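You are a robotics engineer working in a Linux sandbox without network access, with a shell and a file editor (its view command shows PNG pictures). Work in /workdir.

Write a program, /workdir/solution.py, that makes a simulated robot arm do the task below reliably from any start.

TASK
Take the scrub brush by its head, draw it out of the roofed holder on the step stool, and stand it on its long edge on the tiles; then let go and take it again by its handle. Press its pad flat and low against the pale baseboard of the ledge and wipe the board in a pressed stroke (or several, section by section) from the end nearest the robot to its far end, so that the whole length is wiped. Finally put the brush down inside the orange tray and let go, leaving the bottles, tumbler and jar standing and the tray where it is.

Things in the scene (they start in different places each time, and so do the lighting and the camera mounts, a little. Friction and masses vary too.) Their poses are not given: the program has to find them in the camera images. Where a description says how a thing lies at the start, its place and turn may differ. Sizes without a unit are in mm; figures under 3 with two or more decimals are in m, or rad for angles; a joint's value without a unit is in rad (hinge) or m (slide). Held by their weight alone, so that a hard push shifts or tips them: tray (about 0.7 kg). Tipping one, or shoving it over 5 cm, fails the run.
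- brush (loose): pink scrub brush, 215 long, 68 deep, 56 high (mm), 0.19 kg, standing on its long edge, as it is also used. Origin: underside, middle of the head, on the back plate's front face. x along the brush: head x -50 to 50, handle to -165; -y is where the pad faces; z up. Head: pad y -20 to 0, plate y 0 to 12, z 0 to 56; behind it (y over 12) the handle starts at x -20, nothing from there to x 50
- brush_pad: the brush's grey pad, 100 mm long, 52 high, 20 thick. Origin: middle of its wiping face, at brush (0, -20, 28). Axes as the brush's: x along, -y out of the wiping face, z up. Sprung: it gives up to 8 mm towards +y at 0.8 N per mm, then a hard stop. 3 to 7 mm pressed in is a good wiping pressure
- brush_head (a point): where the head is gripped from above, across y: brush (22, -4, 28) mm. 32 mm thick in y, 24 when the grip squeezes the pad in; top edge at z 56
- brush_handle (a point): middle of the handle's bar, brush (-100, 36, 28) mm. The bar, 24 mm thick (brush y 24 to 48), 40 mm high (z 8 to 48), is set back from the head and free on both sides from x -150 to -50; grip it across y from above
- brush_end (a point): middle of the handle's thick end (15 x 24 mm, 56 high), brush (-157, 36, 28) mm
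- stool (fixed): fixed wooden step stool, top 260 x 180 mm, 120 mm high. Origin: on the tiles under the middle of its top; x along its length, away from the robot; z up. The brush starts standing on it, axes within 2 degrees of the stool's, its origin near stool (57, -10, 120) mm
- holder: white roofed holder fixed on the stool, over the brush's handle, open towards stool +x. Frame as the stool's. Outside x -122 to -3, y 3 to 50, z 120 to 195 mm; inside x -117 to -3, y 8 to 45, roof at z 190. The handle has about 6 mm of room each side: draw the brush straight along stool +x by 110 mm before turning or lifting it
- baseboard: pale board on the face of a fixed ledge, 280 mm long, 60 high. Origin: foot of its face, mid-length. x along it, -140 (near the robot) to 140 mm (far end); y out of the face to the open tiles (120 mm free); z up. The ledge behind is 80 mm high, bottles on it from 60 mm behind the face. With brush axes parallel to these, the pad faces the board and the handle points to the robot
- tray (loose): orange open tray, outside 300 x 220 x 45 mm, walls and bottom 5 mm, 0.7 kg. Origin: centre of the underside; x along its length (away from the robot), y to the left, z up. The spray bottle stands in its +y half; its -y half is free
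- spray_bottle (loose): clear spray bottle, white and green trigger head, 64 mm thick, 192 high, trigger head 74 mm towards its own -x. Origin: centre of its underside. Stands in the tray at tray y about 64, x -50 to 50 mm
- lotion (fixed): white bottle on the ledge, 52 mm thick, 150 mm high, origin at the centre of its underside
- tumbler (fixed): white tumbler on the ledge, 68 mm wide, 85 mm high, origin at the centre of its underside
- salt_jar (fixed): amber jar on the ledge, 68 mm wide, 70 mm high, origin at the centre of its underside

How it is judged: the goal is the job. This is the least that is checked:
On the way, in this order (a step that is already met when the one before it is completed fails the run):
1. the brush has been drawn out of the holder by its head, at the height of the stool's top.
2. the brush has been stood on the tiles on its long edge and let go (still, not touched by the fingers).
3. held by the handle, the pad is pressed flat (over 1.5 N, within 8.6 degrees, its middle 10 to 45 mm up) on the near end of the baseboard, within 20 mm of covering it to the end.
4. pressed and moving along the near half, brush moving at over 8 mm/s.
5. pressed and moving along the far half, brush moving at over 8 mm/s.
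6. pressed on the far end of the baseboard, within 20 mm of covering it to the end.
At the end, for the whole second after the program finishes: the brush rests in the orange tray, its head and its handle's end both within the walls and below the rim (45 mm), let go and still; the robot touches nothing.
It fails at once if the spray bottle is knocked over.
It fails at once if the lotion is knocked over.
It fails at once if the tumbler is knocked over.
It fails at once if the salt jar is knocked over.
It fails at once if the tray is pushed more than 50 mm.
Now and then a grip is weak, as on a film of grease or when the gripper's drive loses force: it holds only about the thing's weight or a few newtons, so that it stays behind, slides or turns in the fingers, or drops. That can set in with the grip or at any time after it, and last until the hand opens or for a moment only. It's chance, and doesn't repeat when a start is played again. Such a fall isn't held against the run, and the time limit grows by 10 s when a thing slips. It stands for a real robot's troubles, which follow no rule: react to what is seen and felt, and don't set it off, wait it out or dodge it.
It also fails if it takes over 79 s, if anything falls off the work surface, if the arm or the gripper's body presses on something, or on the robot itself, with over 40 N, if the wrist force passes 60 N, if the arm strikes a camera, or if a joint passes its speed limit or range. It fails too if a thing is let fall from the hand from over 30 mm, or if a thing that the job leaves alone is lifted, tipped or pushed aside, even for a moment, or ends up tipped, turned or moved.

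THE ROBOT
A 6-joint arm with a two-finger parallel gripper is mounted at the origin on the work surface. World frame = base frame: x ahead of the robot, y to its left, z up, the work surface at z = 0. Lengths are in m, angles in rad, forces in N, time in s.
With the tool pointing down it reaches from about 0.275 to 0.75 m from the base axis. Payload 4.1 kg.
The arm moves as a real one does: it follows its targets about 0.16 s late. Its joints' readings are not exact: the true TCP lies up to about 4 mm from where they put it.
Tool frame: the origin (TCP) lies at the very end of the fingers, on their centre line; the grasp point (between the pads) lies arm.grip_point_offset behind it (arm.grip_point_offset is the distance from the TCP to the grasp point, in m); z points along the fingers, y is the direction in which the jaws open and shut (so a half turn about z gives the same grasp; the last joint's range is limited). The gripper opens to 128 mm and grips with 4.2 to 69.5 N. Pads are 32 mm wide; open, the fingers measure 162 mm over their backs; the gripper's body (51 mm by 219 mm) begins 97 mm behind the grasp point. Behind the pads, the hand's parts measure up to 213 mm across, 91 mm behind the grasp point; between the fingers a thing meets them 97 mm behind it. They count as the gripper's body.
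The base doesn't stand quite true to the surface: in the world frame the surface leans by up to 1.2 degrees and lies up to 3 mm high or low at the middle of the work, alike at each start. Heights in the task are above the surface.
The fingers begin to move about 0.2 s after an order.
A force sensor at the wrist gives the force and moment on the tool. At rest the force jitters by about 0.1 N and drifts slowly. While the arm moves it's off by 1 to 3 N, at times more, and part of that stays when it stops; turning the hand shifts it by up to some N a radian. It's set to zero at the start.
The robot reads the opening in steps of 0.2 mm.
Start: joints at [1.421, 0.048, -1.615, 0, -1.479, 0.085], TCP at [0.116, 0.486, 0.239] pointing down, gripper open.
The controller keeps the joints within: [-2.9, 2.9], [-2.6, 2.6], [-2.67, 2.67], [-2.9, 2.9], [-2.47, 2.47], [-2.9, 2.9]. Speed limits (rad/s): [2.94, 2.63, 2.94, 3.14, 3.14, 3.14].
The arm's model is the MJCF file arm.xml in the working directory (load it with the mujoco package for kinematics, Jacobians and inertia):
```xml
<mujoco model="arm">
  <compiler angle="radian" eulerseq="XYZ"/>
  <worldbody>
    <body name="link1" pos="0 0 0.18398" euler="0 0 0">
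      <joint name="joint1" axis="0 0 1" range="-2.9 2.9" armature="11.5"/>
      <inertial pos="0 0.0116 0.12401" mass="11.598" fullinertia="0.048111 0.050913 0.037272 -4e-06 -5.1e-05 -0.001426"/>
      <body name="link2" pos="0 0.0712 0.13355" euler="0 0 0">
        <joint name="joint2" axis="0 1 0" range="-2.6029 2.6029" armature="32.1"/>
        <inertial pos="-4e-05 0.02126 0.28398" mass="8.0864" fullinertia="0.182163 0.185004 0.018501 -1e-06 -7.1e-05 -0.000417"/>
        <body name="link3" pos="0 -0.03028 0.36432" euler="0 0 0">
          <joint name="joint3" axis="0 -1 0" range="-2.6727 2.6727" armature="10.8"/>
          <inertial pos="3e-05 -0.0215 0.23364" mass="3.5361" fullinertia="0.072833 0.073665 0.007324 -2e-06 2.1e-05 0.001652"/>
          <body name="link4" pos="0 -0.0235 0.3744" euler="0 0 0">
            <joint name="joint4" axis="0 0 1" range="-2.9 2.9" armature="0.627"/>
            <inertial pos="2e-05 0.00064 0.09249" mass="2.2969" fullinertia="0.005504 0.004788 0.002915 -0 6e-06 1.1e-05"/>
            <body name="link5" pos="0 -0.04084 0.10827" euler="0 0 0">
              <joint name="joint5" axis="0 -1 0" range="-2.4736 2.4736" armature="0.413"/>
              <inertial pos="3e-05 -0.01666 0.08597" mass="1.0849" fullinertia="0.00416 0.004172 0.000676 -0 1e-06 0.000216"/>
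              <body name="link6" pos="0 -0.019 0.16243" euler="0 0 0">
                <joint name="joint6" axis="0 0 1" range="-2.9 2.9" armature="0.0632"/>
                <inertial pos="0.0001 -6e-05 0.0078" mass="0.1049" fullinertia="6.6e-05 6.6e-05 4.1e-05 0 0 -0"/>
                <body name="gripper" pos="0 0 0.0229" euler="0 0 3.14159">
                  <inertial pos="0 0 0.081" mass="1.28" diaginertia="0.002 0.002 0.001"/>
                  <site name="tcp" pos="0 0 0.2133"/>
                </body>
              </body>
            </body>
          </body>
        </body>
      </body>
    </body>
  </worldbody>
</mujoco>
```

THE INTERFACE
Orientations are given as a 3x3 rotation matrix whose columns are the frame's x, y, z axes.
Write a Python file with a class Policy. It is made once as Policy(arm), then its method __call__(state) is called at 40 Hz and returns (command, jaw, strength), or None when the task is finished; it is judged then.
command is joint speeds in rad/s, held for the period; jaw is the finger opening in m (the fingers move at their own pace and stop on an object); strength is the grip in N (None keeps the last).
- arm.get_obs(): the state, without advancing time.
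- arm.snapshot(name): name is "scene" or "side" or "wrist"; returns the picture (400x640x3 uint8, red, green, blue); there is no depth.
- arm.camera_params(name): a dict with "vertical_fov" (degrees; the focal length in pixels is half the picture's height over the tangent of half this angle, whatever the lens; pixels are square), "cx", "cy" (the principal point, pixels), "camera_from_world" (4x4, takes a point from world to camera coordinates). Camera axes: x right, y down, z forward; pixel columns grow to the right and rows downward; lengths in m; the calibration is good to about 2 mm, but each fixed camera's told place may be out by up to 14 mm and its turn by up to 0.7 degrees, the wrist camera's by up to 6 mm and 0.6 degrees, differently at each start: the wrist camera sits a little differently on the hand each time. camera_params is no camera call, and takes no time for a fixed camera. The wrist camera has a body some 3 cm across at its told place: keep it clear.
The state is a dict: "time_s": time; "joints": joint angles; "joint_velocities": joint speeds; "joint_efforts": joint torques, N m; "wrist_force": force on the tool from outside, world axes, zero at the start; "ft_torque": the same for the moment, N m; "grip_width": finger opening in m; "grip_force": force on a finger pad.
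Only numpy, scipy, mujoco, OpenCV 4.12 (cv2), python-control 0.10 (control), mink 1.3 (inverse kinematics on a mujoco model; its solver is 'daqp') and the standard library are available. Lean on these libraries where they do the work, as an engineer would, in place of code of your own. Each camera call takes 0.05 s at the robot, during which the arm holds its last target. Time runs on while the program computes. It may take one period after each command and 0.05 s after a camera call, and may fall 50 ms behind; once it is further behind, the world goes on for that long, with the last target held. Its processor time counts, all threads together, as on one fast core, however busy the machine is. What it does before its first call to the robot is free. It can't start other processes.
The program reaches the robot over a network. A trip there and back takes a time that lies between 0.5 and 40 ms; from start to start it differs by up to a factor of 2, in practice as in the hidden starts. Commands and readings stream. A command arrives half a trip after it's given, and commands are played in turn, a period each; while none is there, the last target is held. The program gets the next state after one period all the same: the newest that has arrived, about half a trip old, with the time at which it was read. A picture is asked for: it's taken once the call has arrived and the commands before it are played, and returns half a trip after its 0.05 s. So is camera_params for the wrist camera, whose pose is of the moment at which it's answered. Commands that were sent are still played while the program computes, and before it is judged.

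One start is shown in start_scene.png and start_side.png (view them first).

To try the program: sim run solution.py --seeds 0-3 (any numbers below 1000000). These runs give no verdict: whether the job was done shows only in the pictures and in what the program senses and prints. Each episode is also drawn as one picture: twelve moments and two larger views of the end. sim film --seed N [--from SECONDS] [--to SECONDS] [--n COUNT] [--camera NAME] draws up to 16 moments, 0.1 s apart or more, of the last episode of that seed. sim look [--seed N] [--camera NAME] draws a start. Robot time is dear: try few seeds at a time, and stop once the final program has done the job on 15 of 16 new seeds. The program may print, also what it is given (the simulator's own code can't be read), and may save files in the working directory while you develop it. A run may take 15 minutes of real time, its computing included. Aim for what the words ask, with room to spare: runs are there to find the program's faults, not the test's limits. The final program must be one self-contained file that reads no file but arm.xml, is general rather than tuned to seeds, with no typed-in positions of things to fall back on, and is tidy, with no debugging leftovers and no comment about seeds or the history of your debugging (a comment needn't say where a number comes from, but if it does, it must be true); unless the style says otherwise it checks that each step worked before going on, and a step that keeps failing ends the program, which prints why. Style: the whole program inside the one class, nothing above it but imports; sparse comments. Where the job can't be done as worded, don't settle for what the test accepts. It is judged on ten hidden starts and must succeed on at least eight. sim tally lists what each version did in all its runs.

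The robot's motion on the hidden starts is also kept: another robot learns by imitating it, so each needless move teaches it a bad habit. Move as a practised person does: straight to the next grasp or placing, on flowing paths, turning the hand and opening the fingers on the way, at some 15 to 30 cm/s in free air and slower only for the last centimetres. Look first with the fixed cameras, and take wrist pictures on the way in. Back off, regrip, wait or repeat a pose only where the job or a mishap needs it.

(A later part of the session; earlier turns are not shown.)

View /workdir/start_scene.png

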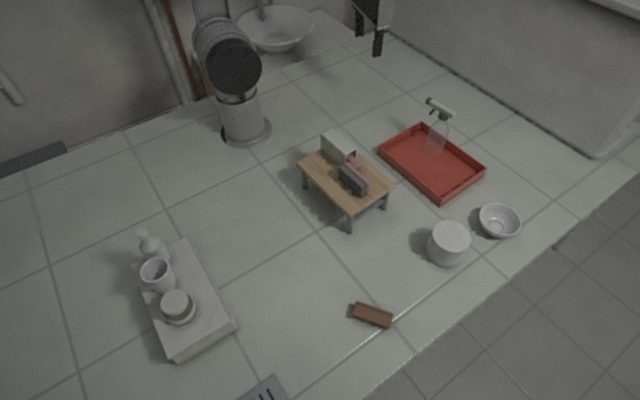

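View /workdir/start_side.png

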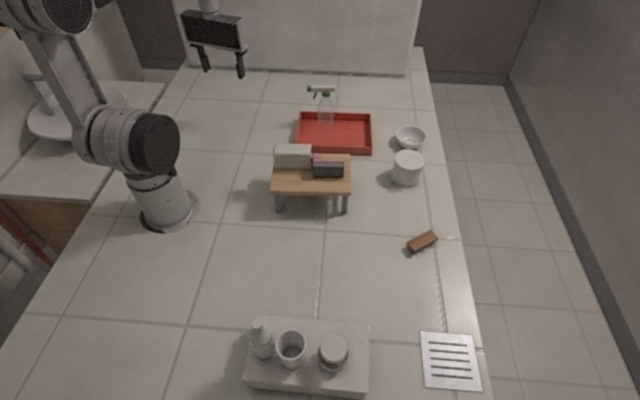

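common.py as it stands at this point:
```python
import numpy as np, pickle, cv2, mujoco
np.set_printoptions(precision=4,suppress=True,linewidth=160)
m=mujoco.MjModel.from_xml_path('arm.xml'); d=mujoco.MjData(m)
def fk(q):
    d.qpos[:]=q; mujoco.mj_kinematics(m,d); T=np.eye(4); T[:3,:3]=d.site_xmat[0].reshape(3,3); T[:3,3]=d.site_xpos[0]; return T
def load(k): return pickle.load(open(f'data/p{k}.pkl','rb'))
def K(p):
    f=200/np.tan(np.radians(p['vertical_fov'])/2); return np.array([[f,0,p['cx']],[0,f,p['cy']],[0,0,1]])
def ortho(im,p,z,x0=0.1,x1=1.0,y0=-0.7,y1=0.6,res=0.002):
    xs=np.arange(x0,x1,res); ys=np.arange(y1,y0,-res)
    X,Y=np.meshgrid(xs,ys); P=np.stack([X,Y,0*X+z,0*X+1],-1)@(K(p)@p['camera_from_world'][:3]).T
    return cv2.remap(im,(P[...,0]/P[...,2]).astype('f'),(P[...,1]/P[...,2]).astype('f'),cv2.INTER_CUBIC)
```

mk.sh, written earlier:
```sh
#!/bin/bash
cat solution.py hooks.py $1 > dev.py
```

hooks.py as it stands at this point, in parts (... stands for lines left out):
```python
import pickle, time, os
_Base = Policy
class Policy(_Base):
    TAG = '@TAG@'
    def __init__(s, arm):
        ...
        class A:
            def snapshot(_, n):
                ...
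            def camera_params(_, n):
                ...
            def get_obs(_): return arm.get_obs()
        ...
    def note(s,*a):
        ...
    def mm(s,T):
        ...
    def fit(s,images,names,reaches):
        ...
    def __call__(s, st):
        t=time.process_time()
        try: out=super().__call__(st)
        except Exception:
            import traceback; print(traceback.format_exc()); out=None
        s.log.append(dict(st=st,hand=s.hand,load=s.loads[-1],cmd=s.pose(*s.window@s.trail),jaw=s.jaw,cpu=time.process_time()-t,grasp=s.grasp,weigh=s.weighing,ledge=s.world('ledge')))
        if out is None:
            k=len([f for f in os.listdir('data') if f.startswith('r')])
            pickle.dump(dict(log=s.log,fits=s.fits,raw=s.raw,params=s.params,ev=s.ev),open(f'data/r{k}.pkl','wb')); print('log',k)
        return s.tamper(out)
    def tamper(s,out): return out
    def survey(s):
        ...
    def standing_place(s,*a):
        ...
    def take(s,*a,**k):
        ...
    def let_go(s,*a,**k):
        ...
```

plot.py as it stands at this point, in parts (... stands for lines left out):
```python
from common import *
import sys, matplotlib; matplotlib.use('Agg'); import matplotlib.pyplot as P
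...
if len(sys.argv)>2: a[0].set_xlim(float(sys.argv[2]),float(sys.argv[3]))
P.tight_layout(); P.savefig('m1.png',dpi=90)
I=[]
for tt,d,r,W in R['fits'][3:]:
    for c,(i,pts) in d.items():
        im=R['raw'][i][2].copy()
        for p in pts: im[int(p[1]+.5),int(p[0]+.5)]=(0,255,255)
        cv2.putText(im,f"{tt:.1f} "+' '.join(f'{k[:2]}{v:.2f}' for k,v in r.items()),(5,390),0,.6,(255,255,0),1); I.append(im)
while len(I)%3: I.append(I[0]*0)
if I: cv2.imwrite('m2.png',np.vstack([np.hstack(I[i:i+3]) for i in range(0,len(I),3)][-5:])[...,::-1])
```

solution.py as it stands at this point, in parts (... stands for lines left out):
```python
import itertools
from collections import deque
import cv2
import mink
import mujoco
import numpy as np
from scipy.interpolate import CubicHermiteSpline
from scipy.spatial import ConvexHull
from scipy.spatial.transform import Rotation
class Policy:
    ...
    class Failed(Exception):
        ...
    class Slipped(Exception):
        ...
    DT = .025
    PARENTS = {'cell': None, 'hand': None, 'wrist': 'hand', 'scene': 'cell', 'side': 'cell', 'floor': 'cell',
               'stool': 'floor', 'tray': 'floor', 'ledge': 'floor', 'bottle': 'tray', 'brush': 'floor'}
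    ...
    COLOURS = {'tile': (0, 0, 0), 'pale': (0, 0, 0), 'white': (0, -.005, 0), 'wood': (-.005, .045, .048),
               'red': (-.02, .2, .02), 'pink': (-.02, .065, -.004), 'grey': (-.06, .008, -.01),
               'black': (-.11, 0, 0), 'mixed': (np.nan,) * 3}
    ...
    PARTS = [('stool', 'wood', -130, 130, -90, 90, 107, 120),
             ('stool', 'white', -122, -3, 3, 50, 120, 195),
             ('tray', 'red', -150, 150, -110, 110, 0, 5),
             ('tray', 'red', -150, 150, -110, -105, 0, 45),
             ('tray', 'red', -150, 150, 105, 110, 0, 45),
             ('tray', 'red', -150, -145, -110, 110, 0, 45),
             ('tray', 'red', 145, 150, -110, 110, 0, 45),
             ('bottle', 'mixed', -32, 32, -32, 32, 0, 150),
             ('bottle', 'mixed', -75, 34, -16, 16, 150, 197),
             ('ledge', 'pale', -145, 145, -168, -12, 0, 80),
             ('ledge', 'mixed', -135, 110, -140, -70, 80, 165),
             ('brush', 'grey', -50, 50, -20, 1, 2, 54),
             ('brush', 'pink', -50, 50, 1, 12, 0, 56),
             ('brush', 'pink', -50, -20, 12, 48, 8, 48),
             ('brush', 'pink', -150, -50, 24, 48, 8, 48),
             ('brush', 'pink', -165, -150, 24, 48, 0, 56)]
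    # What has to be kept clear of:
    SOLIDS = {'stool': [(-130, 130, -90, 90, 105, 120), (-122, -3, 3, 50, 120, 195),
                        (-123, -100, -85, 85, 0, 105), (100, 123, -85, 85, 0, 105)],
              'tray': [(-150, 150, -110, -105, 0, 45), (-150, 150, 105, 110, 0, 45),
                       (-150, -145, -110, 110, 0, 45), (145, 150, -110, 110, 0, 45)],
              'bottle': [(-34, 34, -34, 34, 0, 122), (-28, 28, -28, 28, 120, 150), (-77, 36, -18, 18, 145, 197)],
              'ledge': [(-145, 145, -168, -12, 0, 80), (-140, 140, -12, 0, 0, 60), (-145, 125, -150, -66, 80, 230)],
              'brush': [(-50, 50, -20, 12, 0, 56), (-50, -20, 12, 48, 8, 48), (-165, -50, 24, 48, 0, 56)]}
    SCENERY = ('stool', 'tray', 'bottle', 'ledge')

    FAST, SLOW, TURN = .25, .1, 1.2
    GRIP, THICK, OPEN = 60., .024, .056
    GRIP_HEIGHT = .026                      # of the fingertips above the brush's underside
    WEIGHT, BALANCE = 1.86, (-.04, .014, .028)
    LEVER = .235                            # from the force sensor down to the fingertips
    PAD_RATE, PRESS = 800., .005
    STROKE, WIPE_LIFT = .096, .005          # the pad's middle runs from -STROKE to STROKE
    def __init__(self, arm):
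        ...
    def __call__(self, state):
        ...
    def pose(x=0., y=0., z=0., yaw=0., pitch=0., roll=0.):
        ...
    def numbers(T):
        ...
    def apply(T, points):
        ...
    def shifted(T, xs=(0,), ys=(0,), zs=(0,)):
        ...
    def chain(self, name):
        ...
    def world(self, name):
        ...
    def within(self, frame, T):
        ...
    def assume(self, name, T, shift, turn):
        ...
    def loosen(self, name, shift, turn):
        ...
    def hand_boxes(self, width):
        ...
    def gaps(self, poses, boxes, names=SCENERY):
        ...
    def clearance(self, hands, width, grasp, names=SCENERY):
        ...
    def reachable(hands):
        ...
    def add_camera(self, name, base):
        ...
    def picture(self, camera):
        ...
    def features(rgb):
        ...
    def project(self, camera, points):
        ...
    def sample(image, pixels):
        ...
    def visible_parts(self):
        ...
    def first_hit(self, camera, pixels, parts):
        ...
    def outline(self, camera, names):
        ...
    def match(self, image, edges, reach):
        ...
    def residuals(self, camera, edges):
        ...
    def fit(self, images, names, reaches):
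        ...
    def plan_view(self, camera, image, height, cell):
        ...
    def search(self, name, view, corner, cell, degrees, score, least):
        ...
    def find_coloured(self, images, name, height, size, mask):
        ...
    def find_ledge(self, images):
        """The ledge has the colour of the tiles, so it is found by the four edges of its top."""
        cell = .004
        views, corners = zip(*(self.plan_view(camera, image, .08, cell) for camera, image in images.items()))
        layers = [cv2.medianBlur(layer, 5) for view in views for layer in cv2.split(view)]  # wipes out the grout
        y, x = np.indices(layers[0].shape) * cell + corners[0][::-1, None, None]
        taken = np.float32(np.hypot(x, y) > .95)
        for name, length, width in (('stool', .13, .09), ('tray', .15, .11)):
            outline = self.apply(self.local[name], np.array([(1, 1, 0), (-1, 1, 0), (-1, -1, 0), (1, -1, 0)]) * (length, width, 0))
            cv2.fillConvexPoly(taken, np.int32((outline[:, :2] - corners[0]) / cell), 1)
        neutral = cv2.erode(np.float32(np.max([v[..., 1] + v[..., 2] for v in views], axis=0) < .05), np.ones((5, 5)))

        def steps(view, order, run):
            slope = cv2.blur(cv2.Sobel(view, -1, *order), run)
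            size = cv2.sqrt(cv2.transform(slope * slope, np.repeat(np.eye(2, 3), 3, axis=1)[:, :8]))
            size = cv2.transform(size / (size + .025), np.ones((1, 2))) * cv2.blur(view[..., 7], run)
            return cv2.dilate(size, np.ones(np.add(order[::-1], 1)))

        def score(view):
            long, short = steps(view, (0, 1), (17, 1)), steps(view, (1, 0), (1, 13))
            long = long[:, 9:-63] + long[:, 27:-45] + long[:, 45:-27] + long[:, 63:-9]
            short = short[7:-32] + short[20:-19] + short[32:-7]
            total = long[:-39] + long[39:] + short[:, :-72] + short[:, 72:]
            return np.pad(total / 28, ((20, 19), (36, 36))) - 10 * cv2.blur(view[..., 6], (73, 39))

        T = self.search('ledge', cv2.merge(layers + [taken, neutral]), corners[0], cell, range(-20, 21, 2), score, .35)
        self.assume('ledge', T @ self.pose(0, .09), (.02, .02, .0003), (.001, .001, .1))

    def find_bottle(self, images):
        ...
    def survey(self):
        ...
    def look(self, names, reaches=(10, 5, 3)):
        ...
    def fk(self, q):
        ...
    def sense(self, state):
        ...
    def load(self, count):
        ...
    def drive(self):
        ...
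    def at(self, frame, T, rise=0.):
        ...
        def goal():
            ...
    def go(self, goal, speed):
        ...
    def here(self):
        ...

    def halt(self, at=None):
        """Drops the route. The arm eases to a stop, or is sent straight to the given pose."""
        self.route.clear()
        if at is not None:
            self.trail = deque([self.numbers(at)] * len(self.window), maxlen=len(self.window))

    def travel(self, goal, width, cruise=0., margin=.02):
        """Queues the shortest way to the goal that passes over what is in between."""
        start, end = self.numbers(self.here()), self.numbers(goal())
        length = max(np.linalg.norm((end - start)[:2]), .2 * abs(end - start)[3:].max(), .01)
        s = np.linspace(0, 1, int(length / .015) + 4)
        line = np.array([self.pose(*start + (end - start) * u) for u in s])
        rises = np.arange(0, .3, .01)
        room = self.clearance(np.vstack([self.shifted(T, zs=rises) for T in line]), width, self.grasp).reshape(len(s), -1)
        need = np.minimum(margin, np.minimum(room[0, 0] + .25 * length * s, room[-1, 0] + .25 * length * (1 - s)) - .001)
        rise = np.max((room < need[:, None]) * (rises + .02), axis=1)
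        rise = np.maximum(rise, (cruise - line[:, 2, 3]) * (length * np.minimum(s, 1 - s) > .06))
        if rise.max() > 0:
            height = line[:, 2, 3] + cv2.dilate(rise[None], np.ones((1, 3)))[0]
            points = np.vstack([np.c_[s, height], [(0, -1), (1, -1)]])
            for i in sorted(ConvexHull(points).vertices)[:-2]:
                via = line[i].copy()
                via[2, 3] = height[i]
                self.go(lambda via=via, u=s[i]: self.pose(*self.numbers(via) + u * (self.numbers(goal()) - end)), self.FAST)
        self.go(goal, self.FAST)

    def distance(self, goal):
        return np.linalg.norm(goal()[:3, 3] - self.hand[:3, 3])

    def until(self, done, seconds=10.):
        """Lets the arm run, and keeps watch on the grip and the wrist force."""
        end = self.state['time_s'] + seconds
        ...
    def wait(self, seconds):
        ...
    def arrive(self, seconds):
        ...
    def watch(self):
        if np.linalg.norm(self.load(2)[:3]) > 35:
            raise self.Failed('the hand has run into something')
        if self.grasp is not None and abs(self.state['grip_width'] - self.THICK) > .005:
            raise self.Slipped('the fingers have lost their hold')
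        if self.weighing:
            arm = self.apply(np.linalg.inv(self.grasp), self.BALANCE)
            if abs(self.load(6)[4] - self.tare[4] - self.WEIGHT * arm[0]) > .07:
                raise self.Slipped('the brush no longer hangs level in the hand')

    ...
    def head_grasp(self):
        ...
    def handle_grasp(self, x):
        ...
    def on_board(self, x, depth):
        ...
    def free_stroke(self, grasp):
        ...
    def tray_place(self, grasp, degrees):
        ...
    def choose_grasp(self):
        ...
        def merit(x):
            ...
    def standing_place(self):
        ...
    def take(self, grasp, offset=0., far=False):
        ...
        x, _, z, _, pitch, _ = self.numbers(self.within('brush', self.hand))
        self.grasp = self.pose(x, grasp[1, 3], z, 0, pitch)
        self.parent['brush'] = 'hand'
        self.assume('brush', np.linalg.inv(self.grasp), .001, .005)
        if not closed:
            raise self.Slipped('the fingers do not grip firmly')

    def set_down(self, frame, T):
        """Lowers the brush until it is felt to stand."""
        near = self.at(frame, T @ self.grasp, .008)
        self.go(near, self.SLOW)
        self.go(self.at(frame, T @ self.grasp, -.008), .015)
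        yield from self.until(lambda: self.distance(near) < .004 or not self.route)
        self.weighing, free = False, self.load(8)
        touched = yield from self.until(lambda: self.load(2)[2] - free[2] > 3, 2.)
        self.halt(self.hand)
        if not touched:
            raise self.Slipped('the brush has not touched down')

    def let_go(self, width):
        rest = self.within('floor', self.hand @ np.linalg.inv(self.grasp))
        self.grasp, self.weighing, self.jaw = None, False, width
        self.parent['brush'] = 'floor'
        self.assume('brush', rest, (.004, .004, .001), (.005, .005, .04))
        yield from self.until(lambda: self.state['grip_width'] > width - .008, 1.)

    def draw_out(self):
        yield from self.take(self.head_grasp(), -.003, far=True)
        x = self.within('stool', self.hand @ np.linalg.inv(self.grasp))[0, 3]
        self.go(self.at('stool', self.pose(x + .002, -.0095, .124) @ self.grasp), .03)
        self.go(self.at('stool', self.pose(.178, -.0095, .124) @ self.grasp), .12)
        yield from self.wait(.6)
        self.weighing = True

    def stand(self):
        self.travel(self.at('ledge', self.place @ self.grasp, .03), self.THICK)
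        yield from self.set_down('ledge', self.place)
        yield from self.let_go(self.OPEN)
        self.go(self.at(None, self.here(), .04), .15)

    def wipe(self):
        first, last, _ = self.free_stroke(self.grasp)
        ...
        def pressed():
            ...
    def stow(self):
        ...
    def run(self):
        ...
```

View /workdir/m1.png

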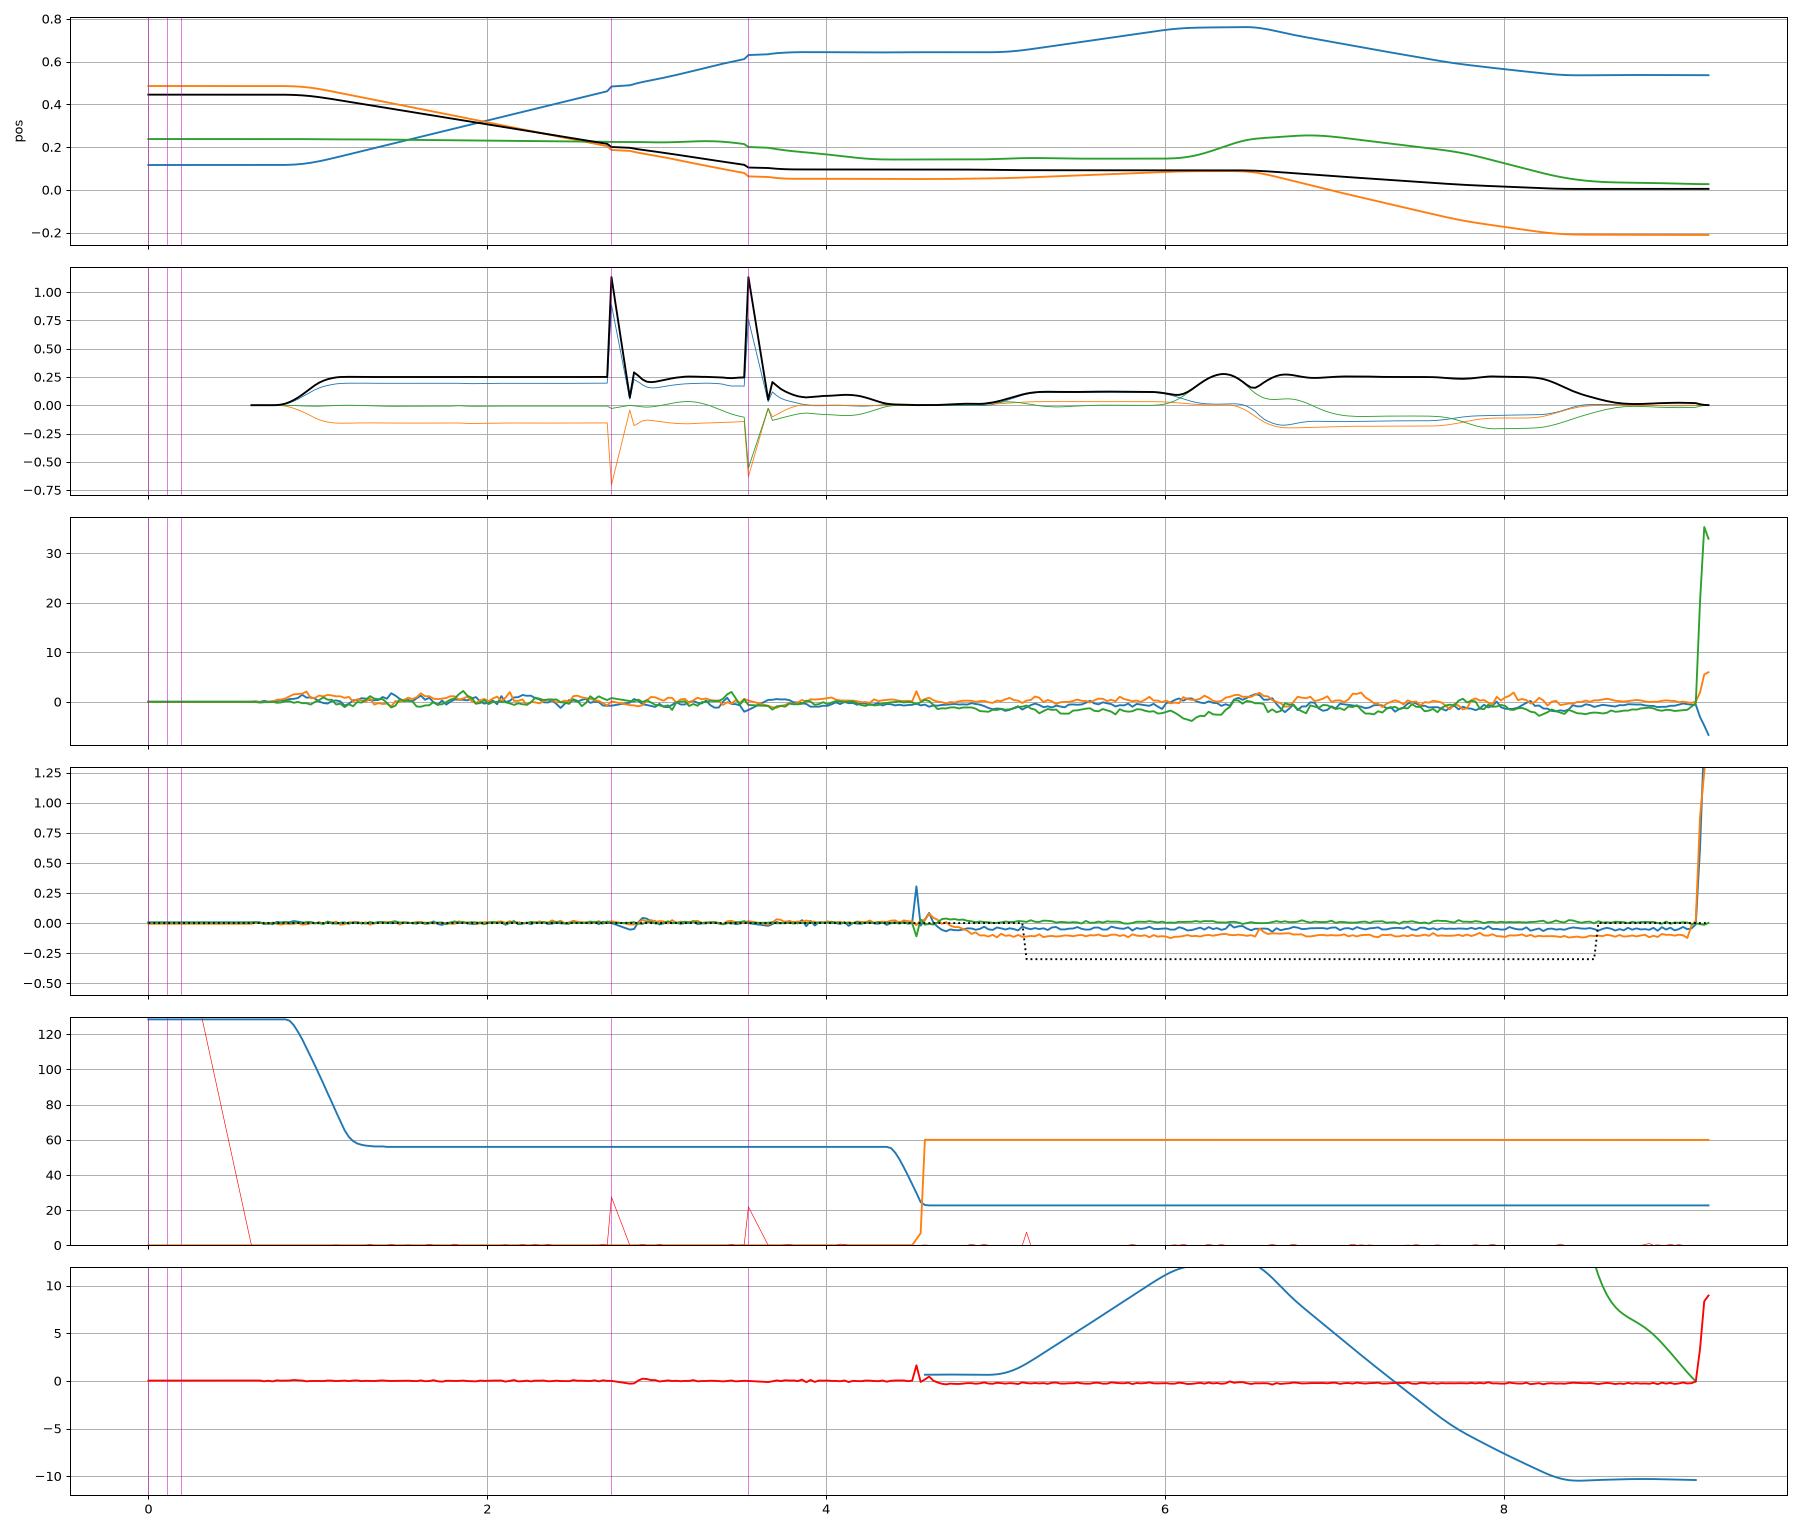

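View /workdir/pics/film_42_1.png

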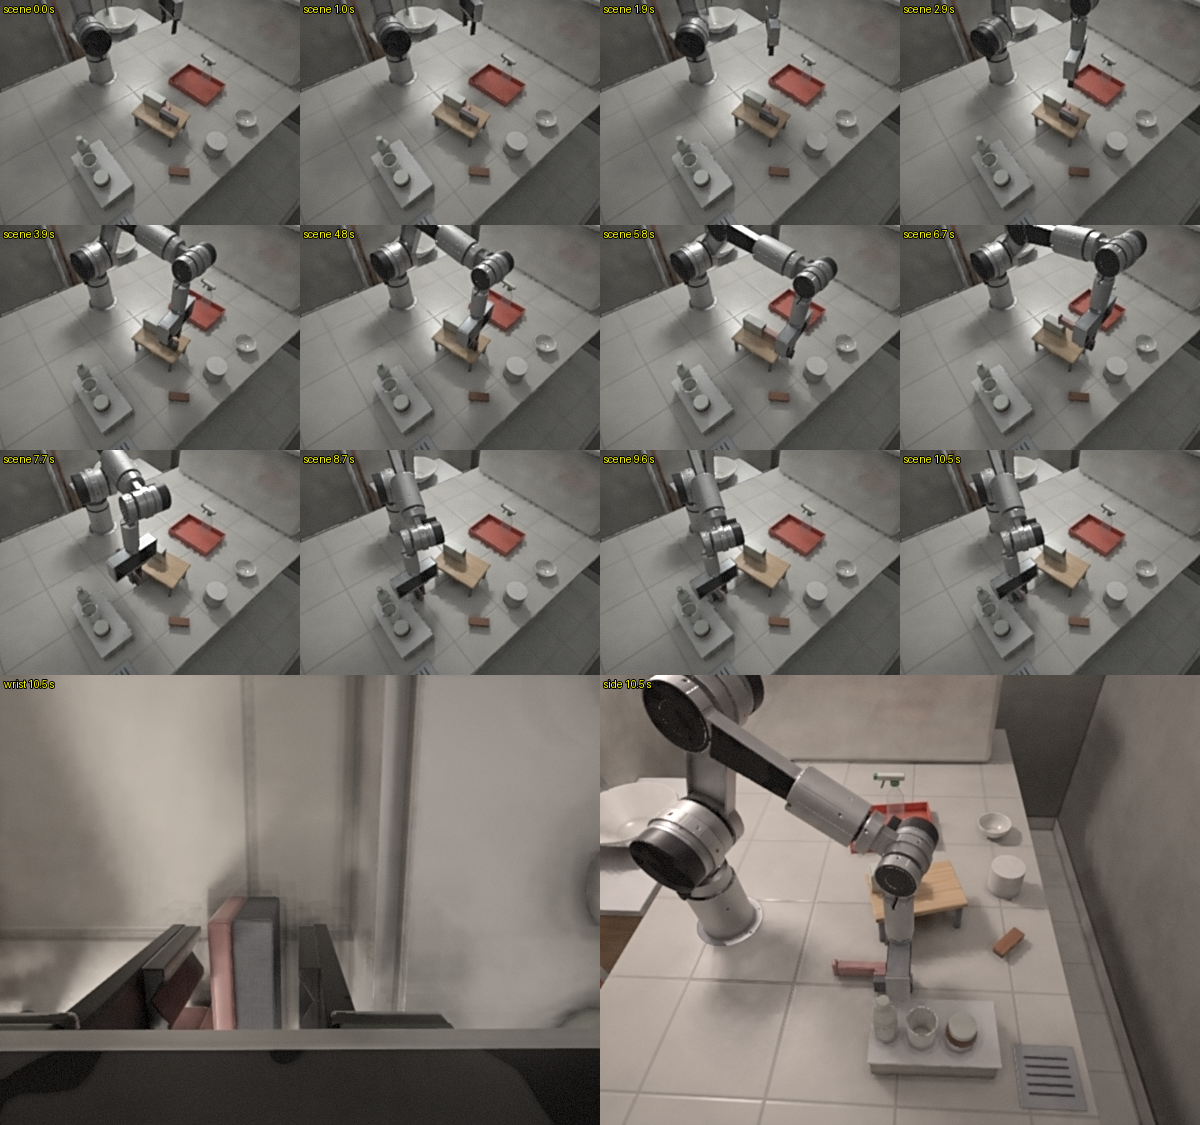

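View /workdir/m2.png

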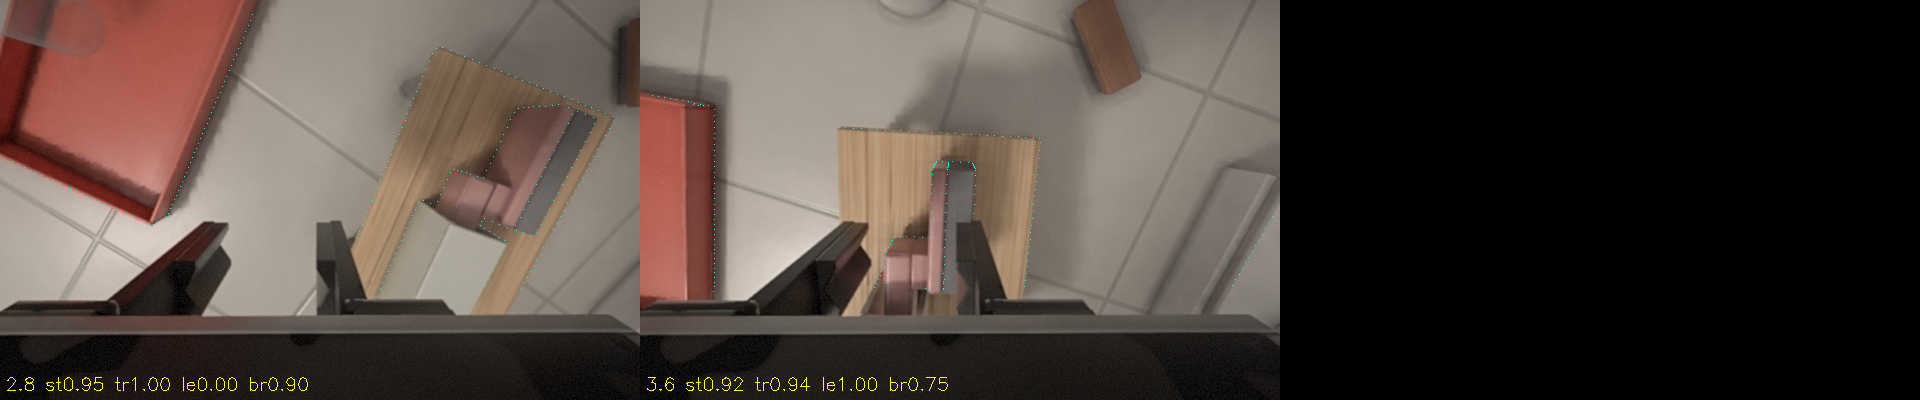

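```bash
cd /workdir; python - <<'E'
s=open('solution.py').read()
a=s.index('    def travel'); b=s.index('    def distance')
s=s[:a]+'''    def way(self, start, end, bow, width, cruise, margin):
        """Waypoints, led by their share of the way, on a bowed line that rises over what is in between."""
        length = max(np.linalg.norm((end - start)[:2]), .2 * abs(end - start)[3:].max(), .01)
        s = np.linspace(0, 1, int(length / .016) + 4)
        line = start + s[:, None] * (end - start)
        line[:, :2] += 4 * bow * (s * (1 - s))[:, None] * (end - start)[1::-1] * (-1, 1)
        poses, rises = np.array([self.pose(*point) for point in line]), np.arange(0, .26, .01)
        room = self.clearance(np.vstack([self.shifted(T, zs=rises) for T in poses]), width, self.grasp).reshape(len(s), -1)
        need = np.minimum(margin, np.minimum(room[0, 0] + .25 * length * s, room[-1, 0] + .25 * length * (1 - s)) - .001)
        rise = np.max((room < need[:, None]) * (rises + .02), axis=1)
        rise = np.maximum(rise, (cruise - line[:, 2]) * (length * np.minimum(s, 1 - s) > .06))
        profile = np.c_[s, line[:, 2] + cv2.dilate(rise[None], np.ones((1, 3)))[0]]
        hull = sorted(ConvexHull(np.vstack([profile, [(0, -1), (1, -1)]])).vertices)[:-2]
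        line[:, 2] = np.interp(s, *profile[hull].T)
        steps = np.diff(np.vstack([start, line, end])[:, :3], axis=0)
        cost = np.linalg.norm(steps, axis=1).sum() + .5 * line[:, 2].max() + np.sum(~self.reachable(poses))
        return cost, np.c_[s, line], rise.any()

    def travel(self, goal, width, cruise=0., margin=.02):
        """Queues the shortest way to the goal, over or round what is in between."""
        start, end = self.numbers(self.here()), self.numbers(goal())
        ways = [self.way(start, end, 0, width, cruise, margin)]
        if ways[0][2]:
            ways += [self.way(start, end, bow, width, cruise, margin) for bow in (-.3, -.15, .15, .3)]
        for share, *point in min(ways, key=lambda way: way[0])[1]:
            self.go(lambda p=point, u=share: self.pose(*p + u * (self.numbers(goal()) - end)), self.FAST)
        self.go(goal, self.FAST)

'''+s[b:]
a=s.index('    def set_down'); b=s.index('    def let_go')
s=s[:a]+'''    def set_down(self, frame, T):
        """Lowers the brush until it is felt to stand."""
        near = self.at(frame, T @ self.grasp, .004)
        self.go(self.at(frame, T @ self.grasp, .012), self.SLOW)
        self.go(near, .04)
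        self.go(self.at(frame, T @ self.grasp, -.008), .007)
        yield from self.until(lambda: self.distance(near) < .005 or not self.route)
        self.weighing, free = False, self.load(6)

        def touching():
            change = self.load(1) - free
            return change[2] > 3 or np.hypot(*change[3:5]) > .1

        touched = yield from self.until(touching, 2.5)
        self.halt(self.hand)
        if not touched:
            raise self.Slipped('the brush has not touched down')

'''+s[b:]
s=s.replace("[:3]) > 35:","[:3]) > 40:")
open('solution.py','w').write(s)
s=open('hooks.py').read()
s=s.replace("hand=s.hand,","hand=s.fk(st['joints']),")
open('hooks.py','w').write(s)
E
./mk.sh; sim run dev.py --seeds 1; python plot.py 1
```

View /workdir/m1.png

View /workdir/m2.png

```text
seed 1: ran (25.16 s, 0.4 s of it while the program computed)
  peaks (forces smoothed over 0.04 s; joint_speed as a share of its limit): {'wrist_N': 17.7, 'joint_speed': 0.29}
  printed:
    0.28 survey {'stool': [565.2, 45.0, 15.3], 'tray': [465.4, 447.1, 8.1], 'ledge': [619.9, -273.4, 0.4], 'bottle': [20.0, 67.0, -8.6]}
    0.28 place [-105.0, 66.0, 0.0, 0.0, 0.0, 0.0] handle -0.1 stroke [-0.096  0.096  0.037]
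    4.63 took [20.6, 0.0, 26.7, 0.0, -0.1, 0.0] w 0.0229
    9.38 let go at [514.9, -211.1, -0.0, 0.8, -0.1, -0.0]
    11.94 took [-98.6, 36.0, 27.2, 0.0, -0.1, 0.0] w 0.0238
    (np.float64(-0.096), np.float64(0.096))
    22.38 let go at [513.9, 424.2, 8.4, 38.3, -0.2, 0.0]
    tray 0.0204641016151378 [ 0.04736345 -0.02282051  0.005       0.52359878 -0.          0.        ] {'tray': np.float64(0.6666666666666666), 'brush': np.float64(0.7777777777777778)} [ 4.87711285e-02 -1.82930098e-02  8.10413567e-03  5.35331248e-01
     -2.96362270e-03  2.15261150e-05]
    log 1
seed 1 drawn, picture: /workdir/pics/film_43_1.png
1 run
```

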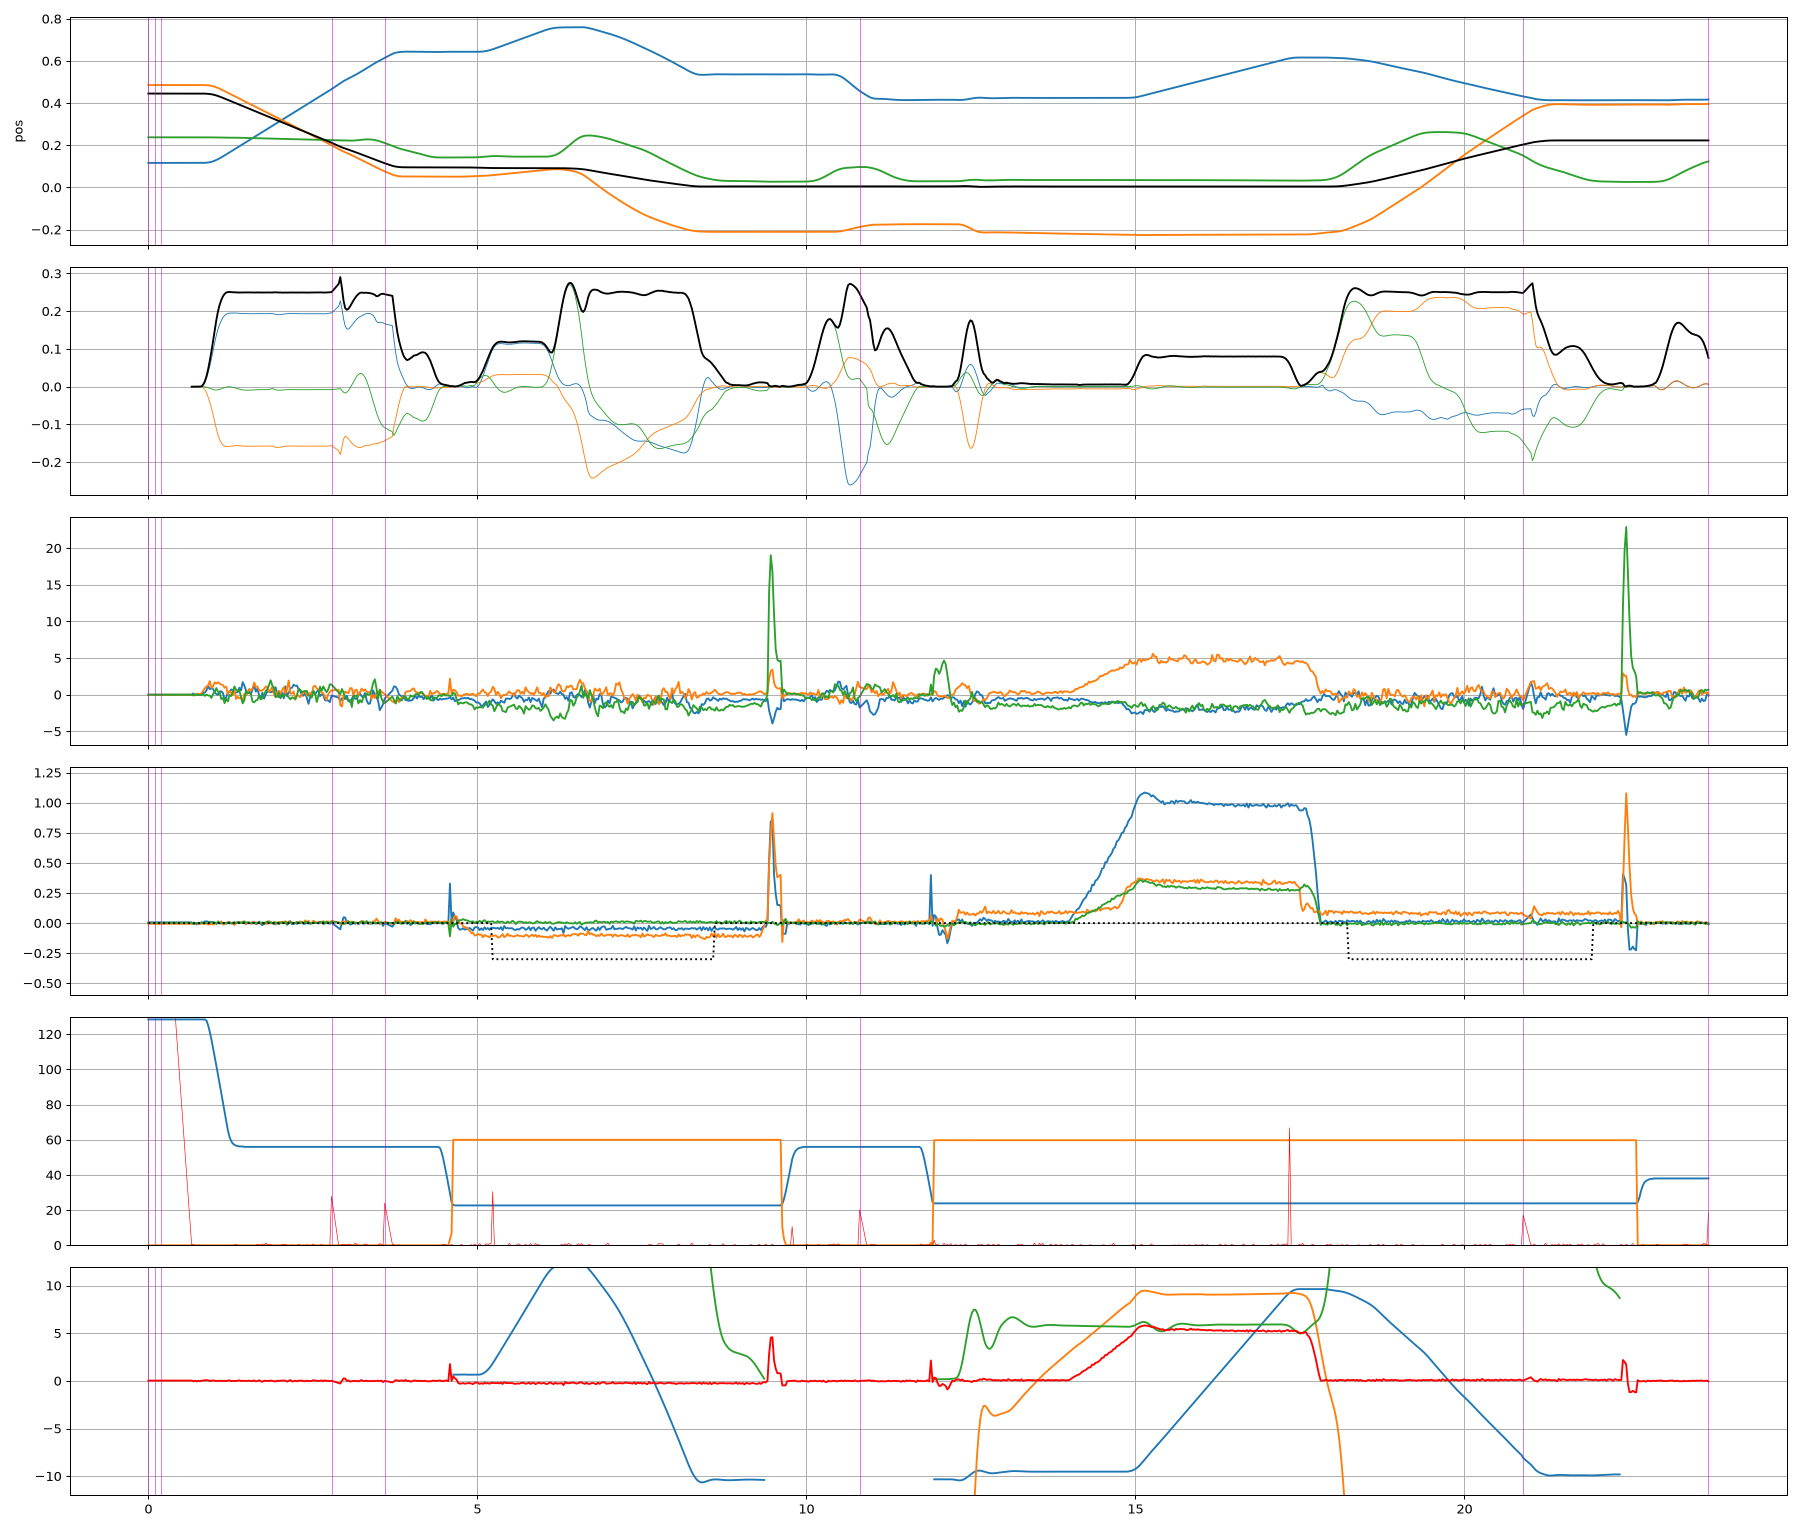

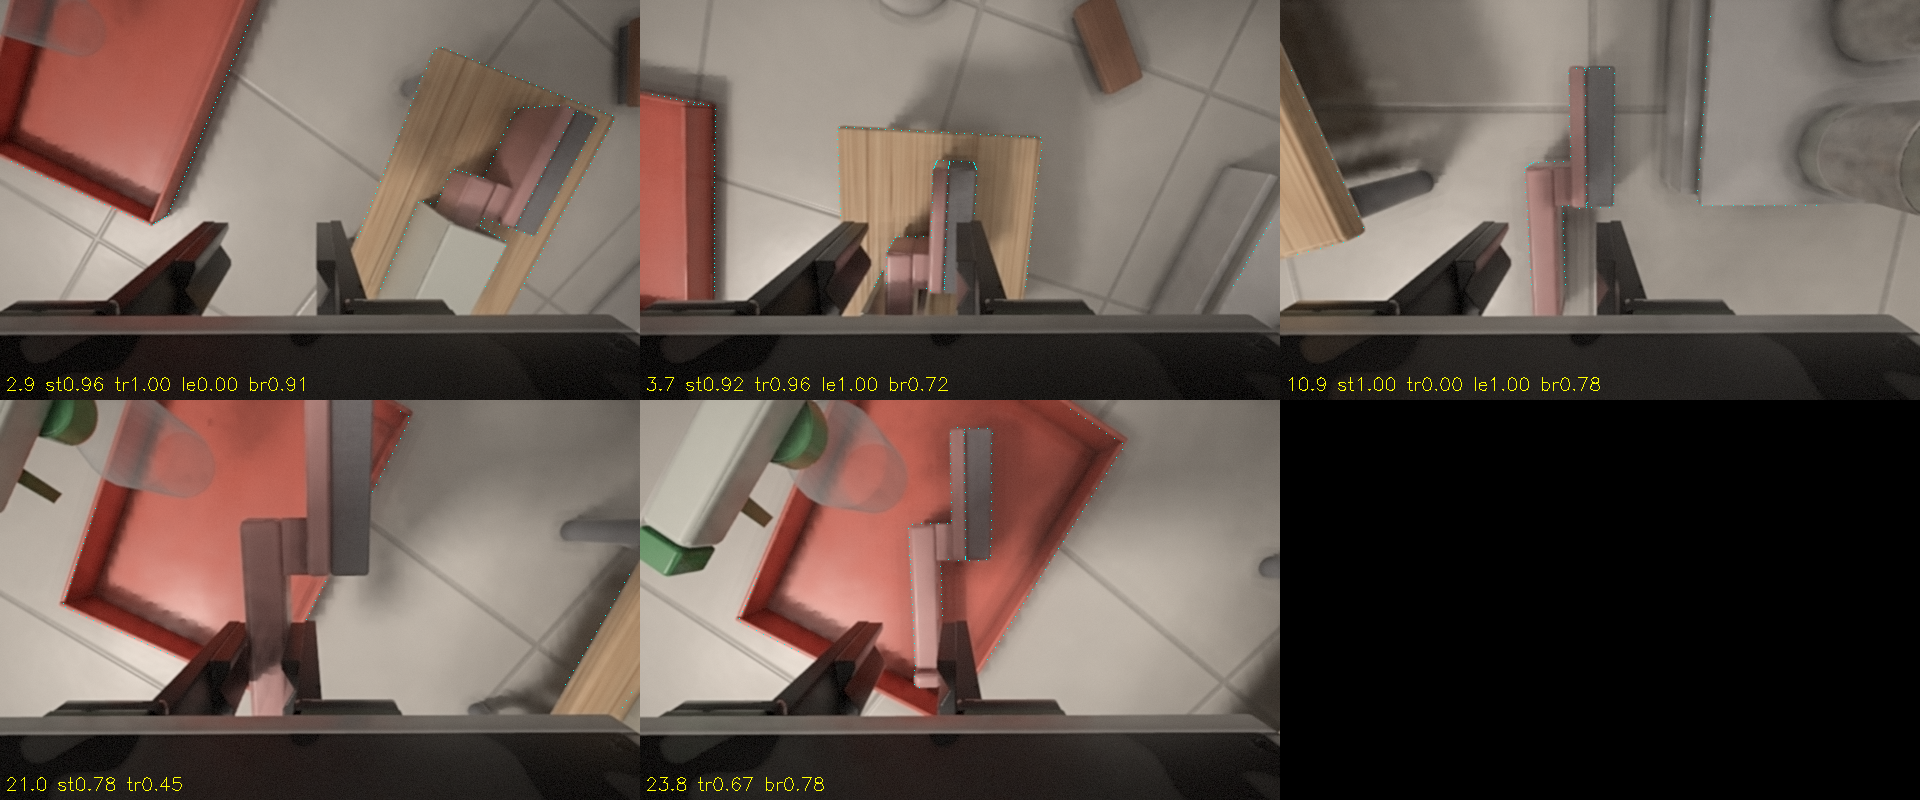

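```bash
cd /workdir; python - <<'E'
s=open('solution.py').read()
s=s.replace("('ledge', 'pale', -145, 145, -168, -12, 0, 80)","('ledge', 'pale', -145, 145, -166, -10, 0, 80)").replace("[(-145, 145, -168, -12, 0, 80), (-140, 140, -12, 0, 0, 60)","[(-145, 145, -166, -10, 0, 80), (-140, 140, -10, 0, 0, 60)").replace("T @ self.pose(0, .09)","T @ self.pose(0, .086)")
s=s.replace("""    def stand(self):
""","""    def stand(self):
        self.go(self.at('stool', self.pose(.18, -.06, .15) @ self.grasp), .18)
""")
s=s.replace("near = self.at(frame, T @ self.grasp, .004)","near = self.at(frame, T @ self.grasp, .005)")
open('solution.py','w').write(s)
E
cat > stats.py <<'E'
from common import *
import sys
for k in sys.argv[1:]:
    R=pickle.load(open(f'data/r{k}.pkl','rb')); L=R['log']
    t=np.array([l['st']['time_s'] for l in L]); F=np.array([l['load'] for l in L]); w=np.array([l['weigh'] for l in L]); g=np.array([l['grasp'][0,3] if l['grasp'] is not None else np.nan for l in L])
    free=np.isnan(g); z=np.median(F[free&(t>2)],0)
    out=f'r{k} '
    if (w&(g>0)).any() and (w&(g<0)).any():
        a,b=w&(g>0),w&(g<0); A,B=np.median(F[a],0)-z,np.median(F[b],0)-z; W=(B[4]-A[4])/(g[a][0]-g[b][0])
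        out+=f'W {W:.2f} com x {g[a][0]+A[4]/W:.3f} y {-A[3]/W:.3f} {0.036-B[3]/W:.3f} dev {np.ptp(np.convolve(F[a,4],np.ones(6)/6,"valid")):.3f} {np.ptp(np.convolve(F[b,4],np.ones(6)/6,"valid")):.3f}'
    B=np.array([(np.linalg.inv(l['ledge'])@l['hand']@np.linalg.inv(l['grasp']))[:3,3] if l['grasp'] is not None else [np.nan]*3 for l in L])*1000
    p=(F[:,3]-z[3])/.233/.8; m=(g<0)&(B[:,2]<15)&(B[:,1]<24)&(abs(B[:,0])<110)&(p>1.9)
    if m.sum()>20:
        i=np.where(m)[0]; s=m&(B[:,0]>B[i[0],0]+3)&(t<t[i[-1]]-.3); v=np.linalg.norm(B[i[0]+2]-B[i[0]-2])/(t[i[0]+2]-t[i[0]-2])
        face=20-B[:,1]-p; cop=(F[s,5]-z[5])/(p[s]*.8)
        out+=f' | x {B[m,0].min():.0f}..{B[m,0].max():.0f} press {p[s].min():.1f}..{p[s].max():.1f} z {B[s,2].min():.1f}..{B[s,2].max():.1f} face {face[s][:10].mean():.1f} {face[s][-10:].mean():.1f} v0 {v:.1f} Mz/F {cop.mean():.3f}+{g[s][0]:.3f} My {F[s,4].min():.2f}..{F[s,4].max():.2f}'
    print(out)
    print('    ',' '.join(f"{tt:.1f}:"+','.join(f'{k[:2]}{v:.2f}' for k,v in r.items()) for tt,d,r,W in R['fits'][3:]))
E
./mk.sh; sim run dev.py --seeds 14,12,22,7 || sim run dev.py --seeds 14; python stats.py 1 2 3 4 5
```

```text
seed 14: ran (7.97 s, 0.35 s of it while the program computed)
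  peaks (forces smoothed over 0.04 s; joint_speed as a share of its limit): {'wrist_N': 3.37, 'joint_speed': 0.21}
  printed:
    0.26 survey {'stool': [530.9, -37.3, 12.3], 'tray': [565.6, 405.1, 3.2], 'ledge': [580.7, -245.5, -7.0], 'bottle': [-49.0, 61.0, -8.6]}
    0.26 place [-210.0, 18.0, 0.0, 0.0, 0.0, 0.0] handle -0.124 stroke [-0.096  0.096  0.001]
    4.77 took [20.7, 0.0, 26.6, 0.0, -0.1, 0.0] w 0.0229
    Stopped: the brush no longer hangs level in the hand.
    log 2
seed 12: ran (21.1 s, 0.36 s of it while the program computed)
  peaks (forces smoothed over 0.04 s; joint_speed as a share of its limit): {'wrist_N': 7.1, 'joint_speed': 0.27}
  printed:
    0.29 survey {'stool': [446.9, 126.1, -11.2], 'tray': [534.0, 369.2, -7.2], 'ledge': [565.5, -238.6, 0.9], 'bottle': [44.0, 61.0, -5.7]}
    0.29 place [-90.0, 66.0, 0.0, 0.0, 0.0, 0.0] handle -0.1 stroke [-0.096  0.096  0.09 ]
    4.22 took [20.6, 0.0, 26.7, 0.0, -0.1, 0.0] w 0.0229
    8.29 let go at [477.1, -179.1, 1.0, 1.0, -0.1, -0.0]
    10.87 took [-98.5, 36.0, 27.2, 0.0, -0.2, 0.0] w 0.0238
    (np.float64(-0.096), np.float64(0.096))
    Stopped: the brush no longer hangs level in the hand.
    log 4
seed 22: ran (8.52 s, 0.38 s of it while the program computed)
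  peaks (forces smoothed over 0.04 s; joint_speed as a share of its limit): {'wrist_N': 4.61, 'joint_speed': 0.77}
  printed:
    0.29 survey {'stool': [581.7, 35.9, 4.4], 'tray': [529.0, 378.9, 2.6], 'ledge': [566.4, -258.8, -7.9], 'bottle': [-7.0, 64.0, 2.9]}
    0.29 place [-60.0, 66.0, 0.0, 0.0, 0.0, 0.0] handle -0.124 stroke [-0.096  0.096  0.017]
    4.86 took [20.6, 0.0, 26.6, 0.0, -0.1, 0.0] w 0.0229
    Stopped: the brush no longer hangs level in the hand.
    log 3
seed 7: ran (24.68 s, 0.37 s of it while the program computed)
  peaks (forces smoothed over 0.04 s; joint_speed as a share of its limit): {'wrist_N': 14.94, 'joint_speed': 0.26}
  printed:
    0.28 survey {'stool': [515.5, 107.6, -9.6], 'tray': [474.8, 357.4, -8.0], 'ledge': [555.0, -348.2, -3.8], 'bottle': [2.0, 61.0, 0.0]}
    0.28 place [-90.0, 66.0, 0.0, 0.0, 0.0, 0.0] handle -0.1 stroke [-0.096  0.096  0.19 ]
    4.46 took [20.6, 0.0, 26.7, 0.0, -0.1, 0.0] w 0.0229
    9.06 let go at [475.6, -286.5, -0.1, -3.6, -0.1, -0.0]
    11.62 took [-98.7, 36.0, 27.2, 0.0, -0.1, 0.0] w 0.0238
    (np.float64(-0.096), np.float64(0.096))
    21.96 let go at [511.7, 312.4, 6.8, 22.5, -0.1, 0.0]
    tray 0.012781831518368737 [ 0.03536345 -0.02782051  0.005       0.52359878 -0.          0.        ] {'tray': np.float64(0.9166666666666666), 'brush': np.float64(0.8)} [ 3.85845382e-02 -2.63381072e-02  6.34160015e-03  5.24923707e-01
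     -2.23424590e-03  4.74241266e-04]
    log 5
seed 7 drawn, picture: /workdir/pics/film_47_7.png
seed 12 drawn, picture: /workdir/pics/film_47_12.png
seed 14 drawn, picture: /workdir/pics/film_47_14.png
seed 22 drawn, picture: /workdir/pics/film_47_22.png
4 run
r1 W 1.57 com x -0.052 y 0.028 0.025 dev 0.035 0.024 | x -95..96 press 5.2..5.8 z 5.2..6.2 face 3.7 3.9 v0 5.7 Mz/F 0.068+-0.099 My 0.32..0.37
     2.9:st0.96,tr1.00,le0.00,br0.91 3.7:st0.92,tr0.96,le1.00,br0.72 10.9:st1.00,tr0.00,le1.00,br0.78 21.0:st0.78,tr0.45 23.8:tr0.67,br0.78
r2 
     3.0:st0.98,tr1.00,le0.40,br0.83 3.8:st0.97,tr1.00,le1.00,br0.85
r3 
     3.0:st0.98,tr0.85,le0.00,br0.88 3.9:st0.97,tr1.00,le1.00,br0.92
r4 W 2.04 com x -0.056 y 0.029 0.024 dev 0.045 0.233 | x -95..97 press 5.1..5.9 z 5.1..6.2 face -0.0 0.7 v0 5.8 Mz/F 0.058+-0.098 My 0.28..0.36
     2.4:st1.00,tr1.00,le0.00,br0.91 3.2:st0.97,tr1.00,le0.00,br0.99 9.9:st0.00,tr0.00,le1.00,br0.69 18.9:st1.00,tr1.00
r5 W 1.69 com x -0.052 y 0.028 0.026 dev 0.023 0.031 | x -95..96 press 5.0..6.0 z 5.1..6.1 face 1.3 2.7 v0 5.2 Mz/F 0.080+-0.099 My 0.28..0.34
     2.6:st0.99,tr0.96,le0.00,br0.97 3.5:st0.89,tr0.46,le0.00,br0.93 10.6:st0.00,tr0.00,le1.00,br0.72 20.4:st1.00,tr0.98 23.4:tr0.92,br0.80
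```

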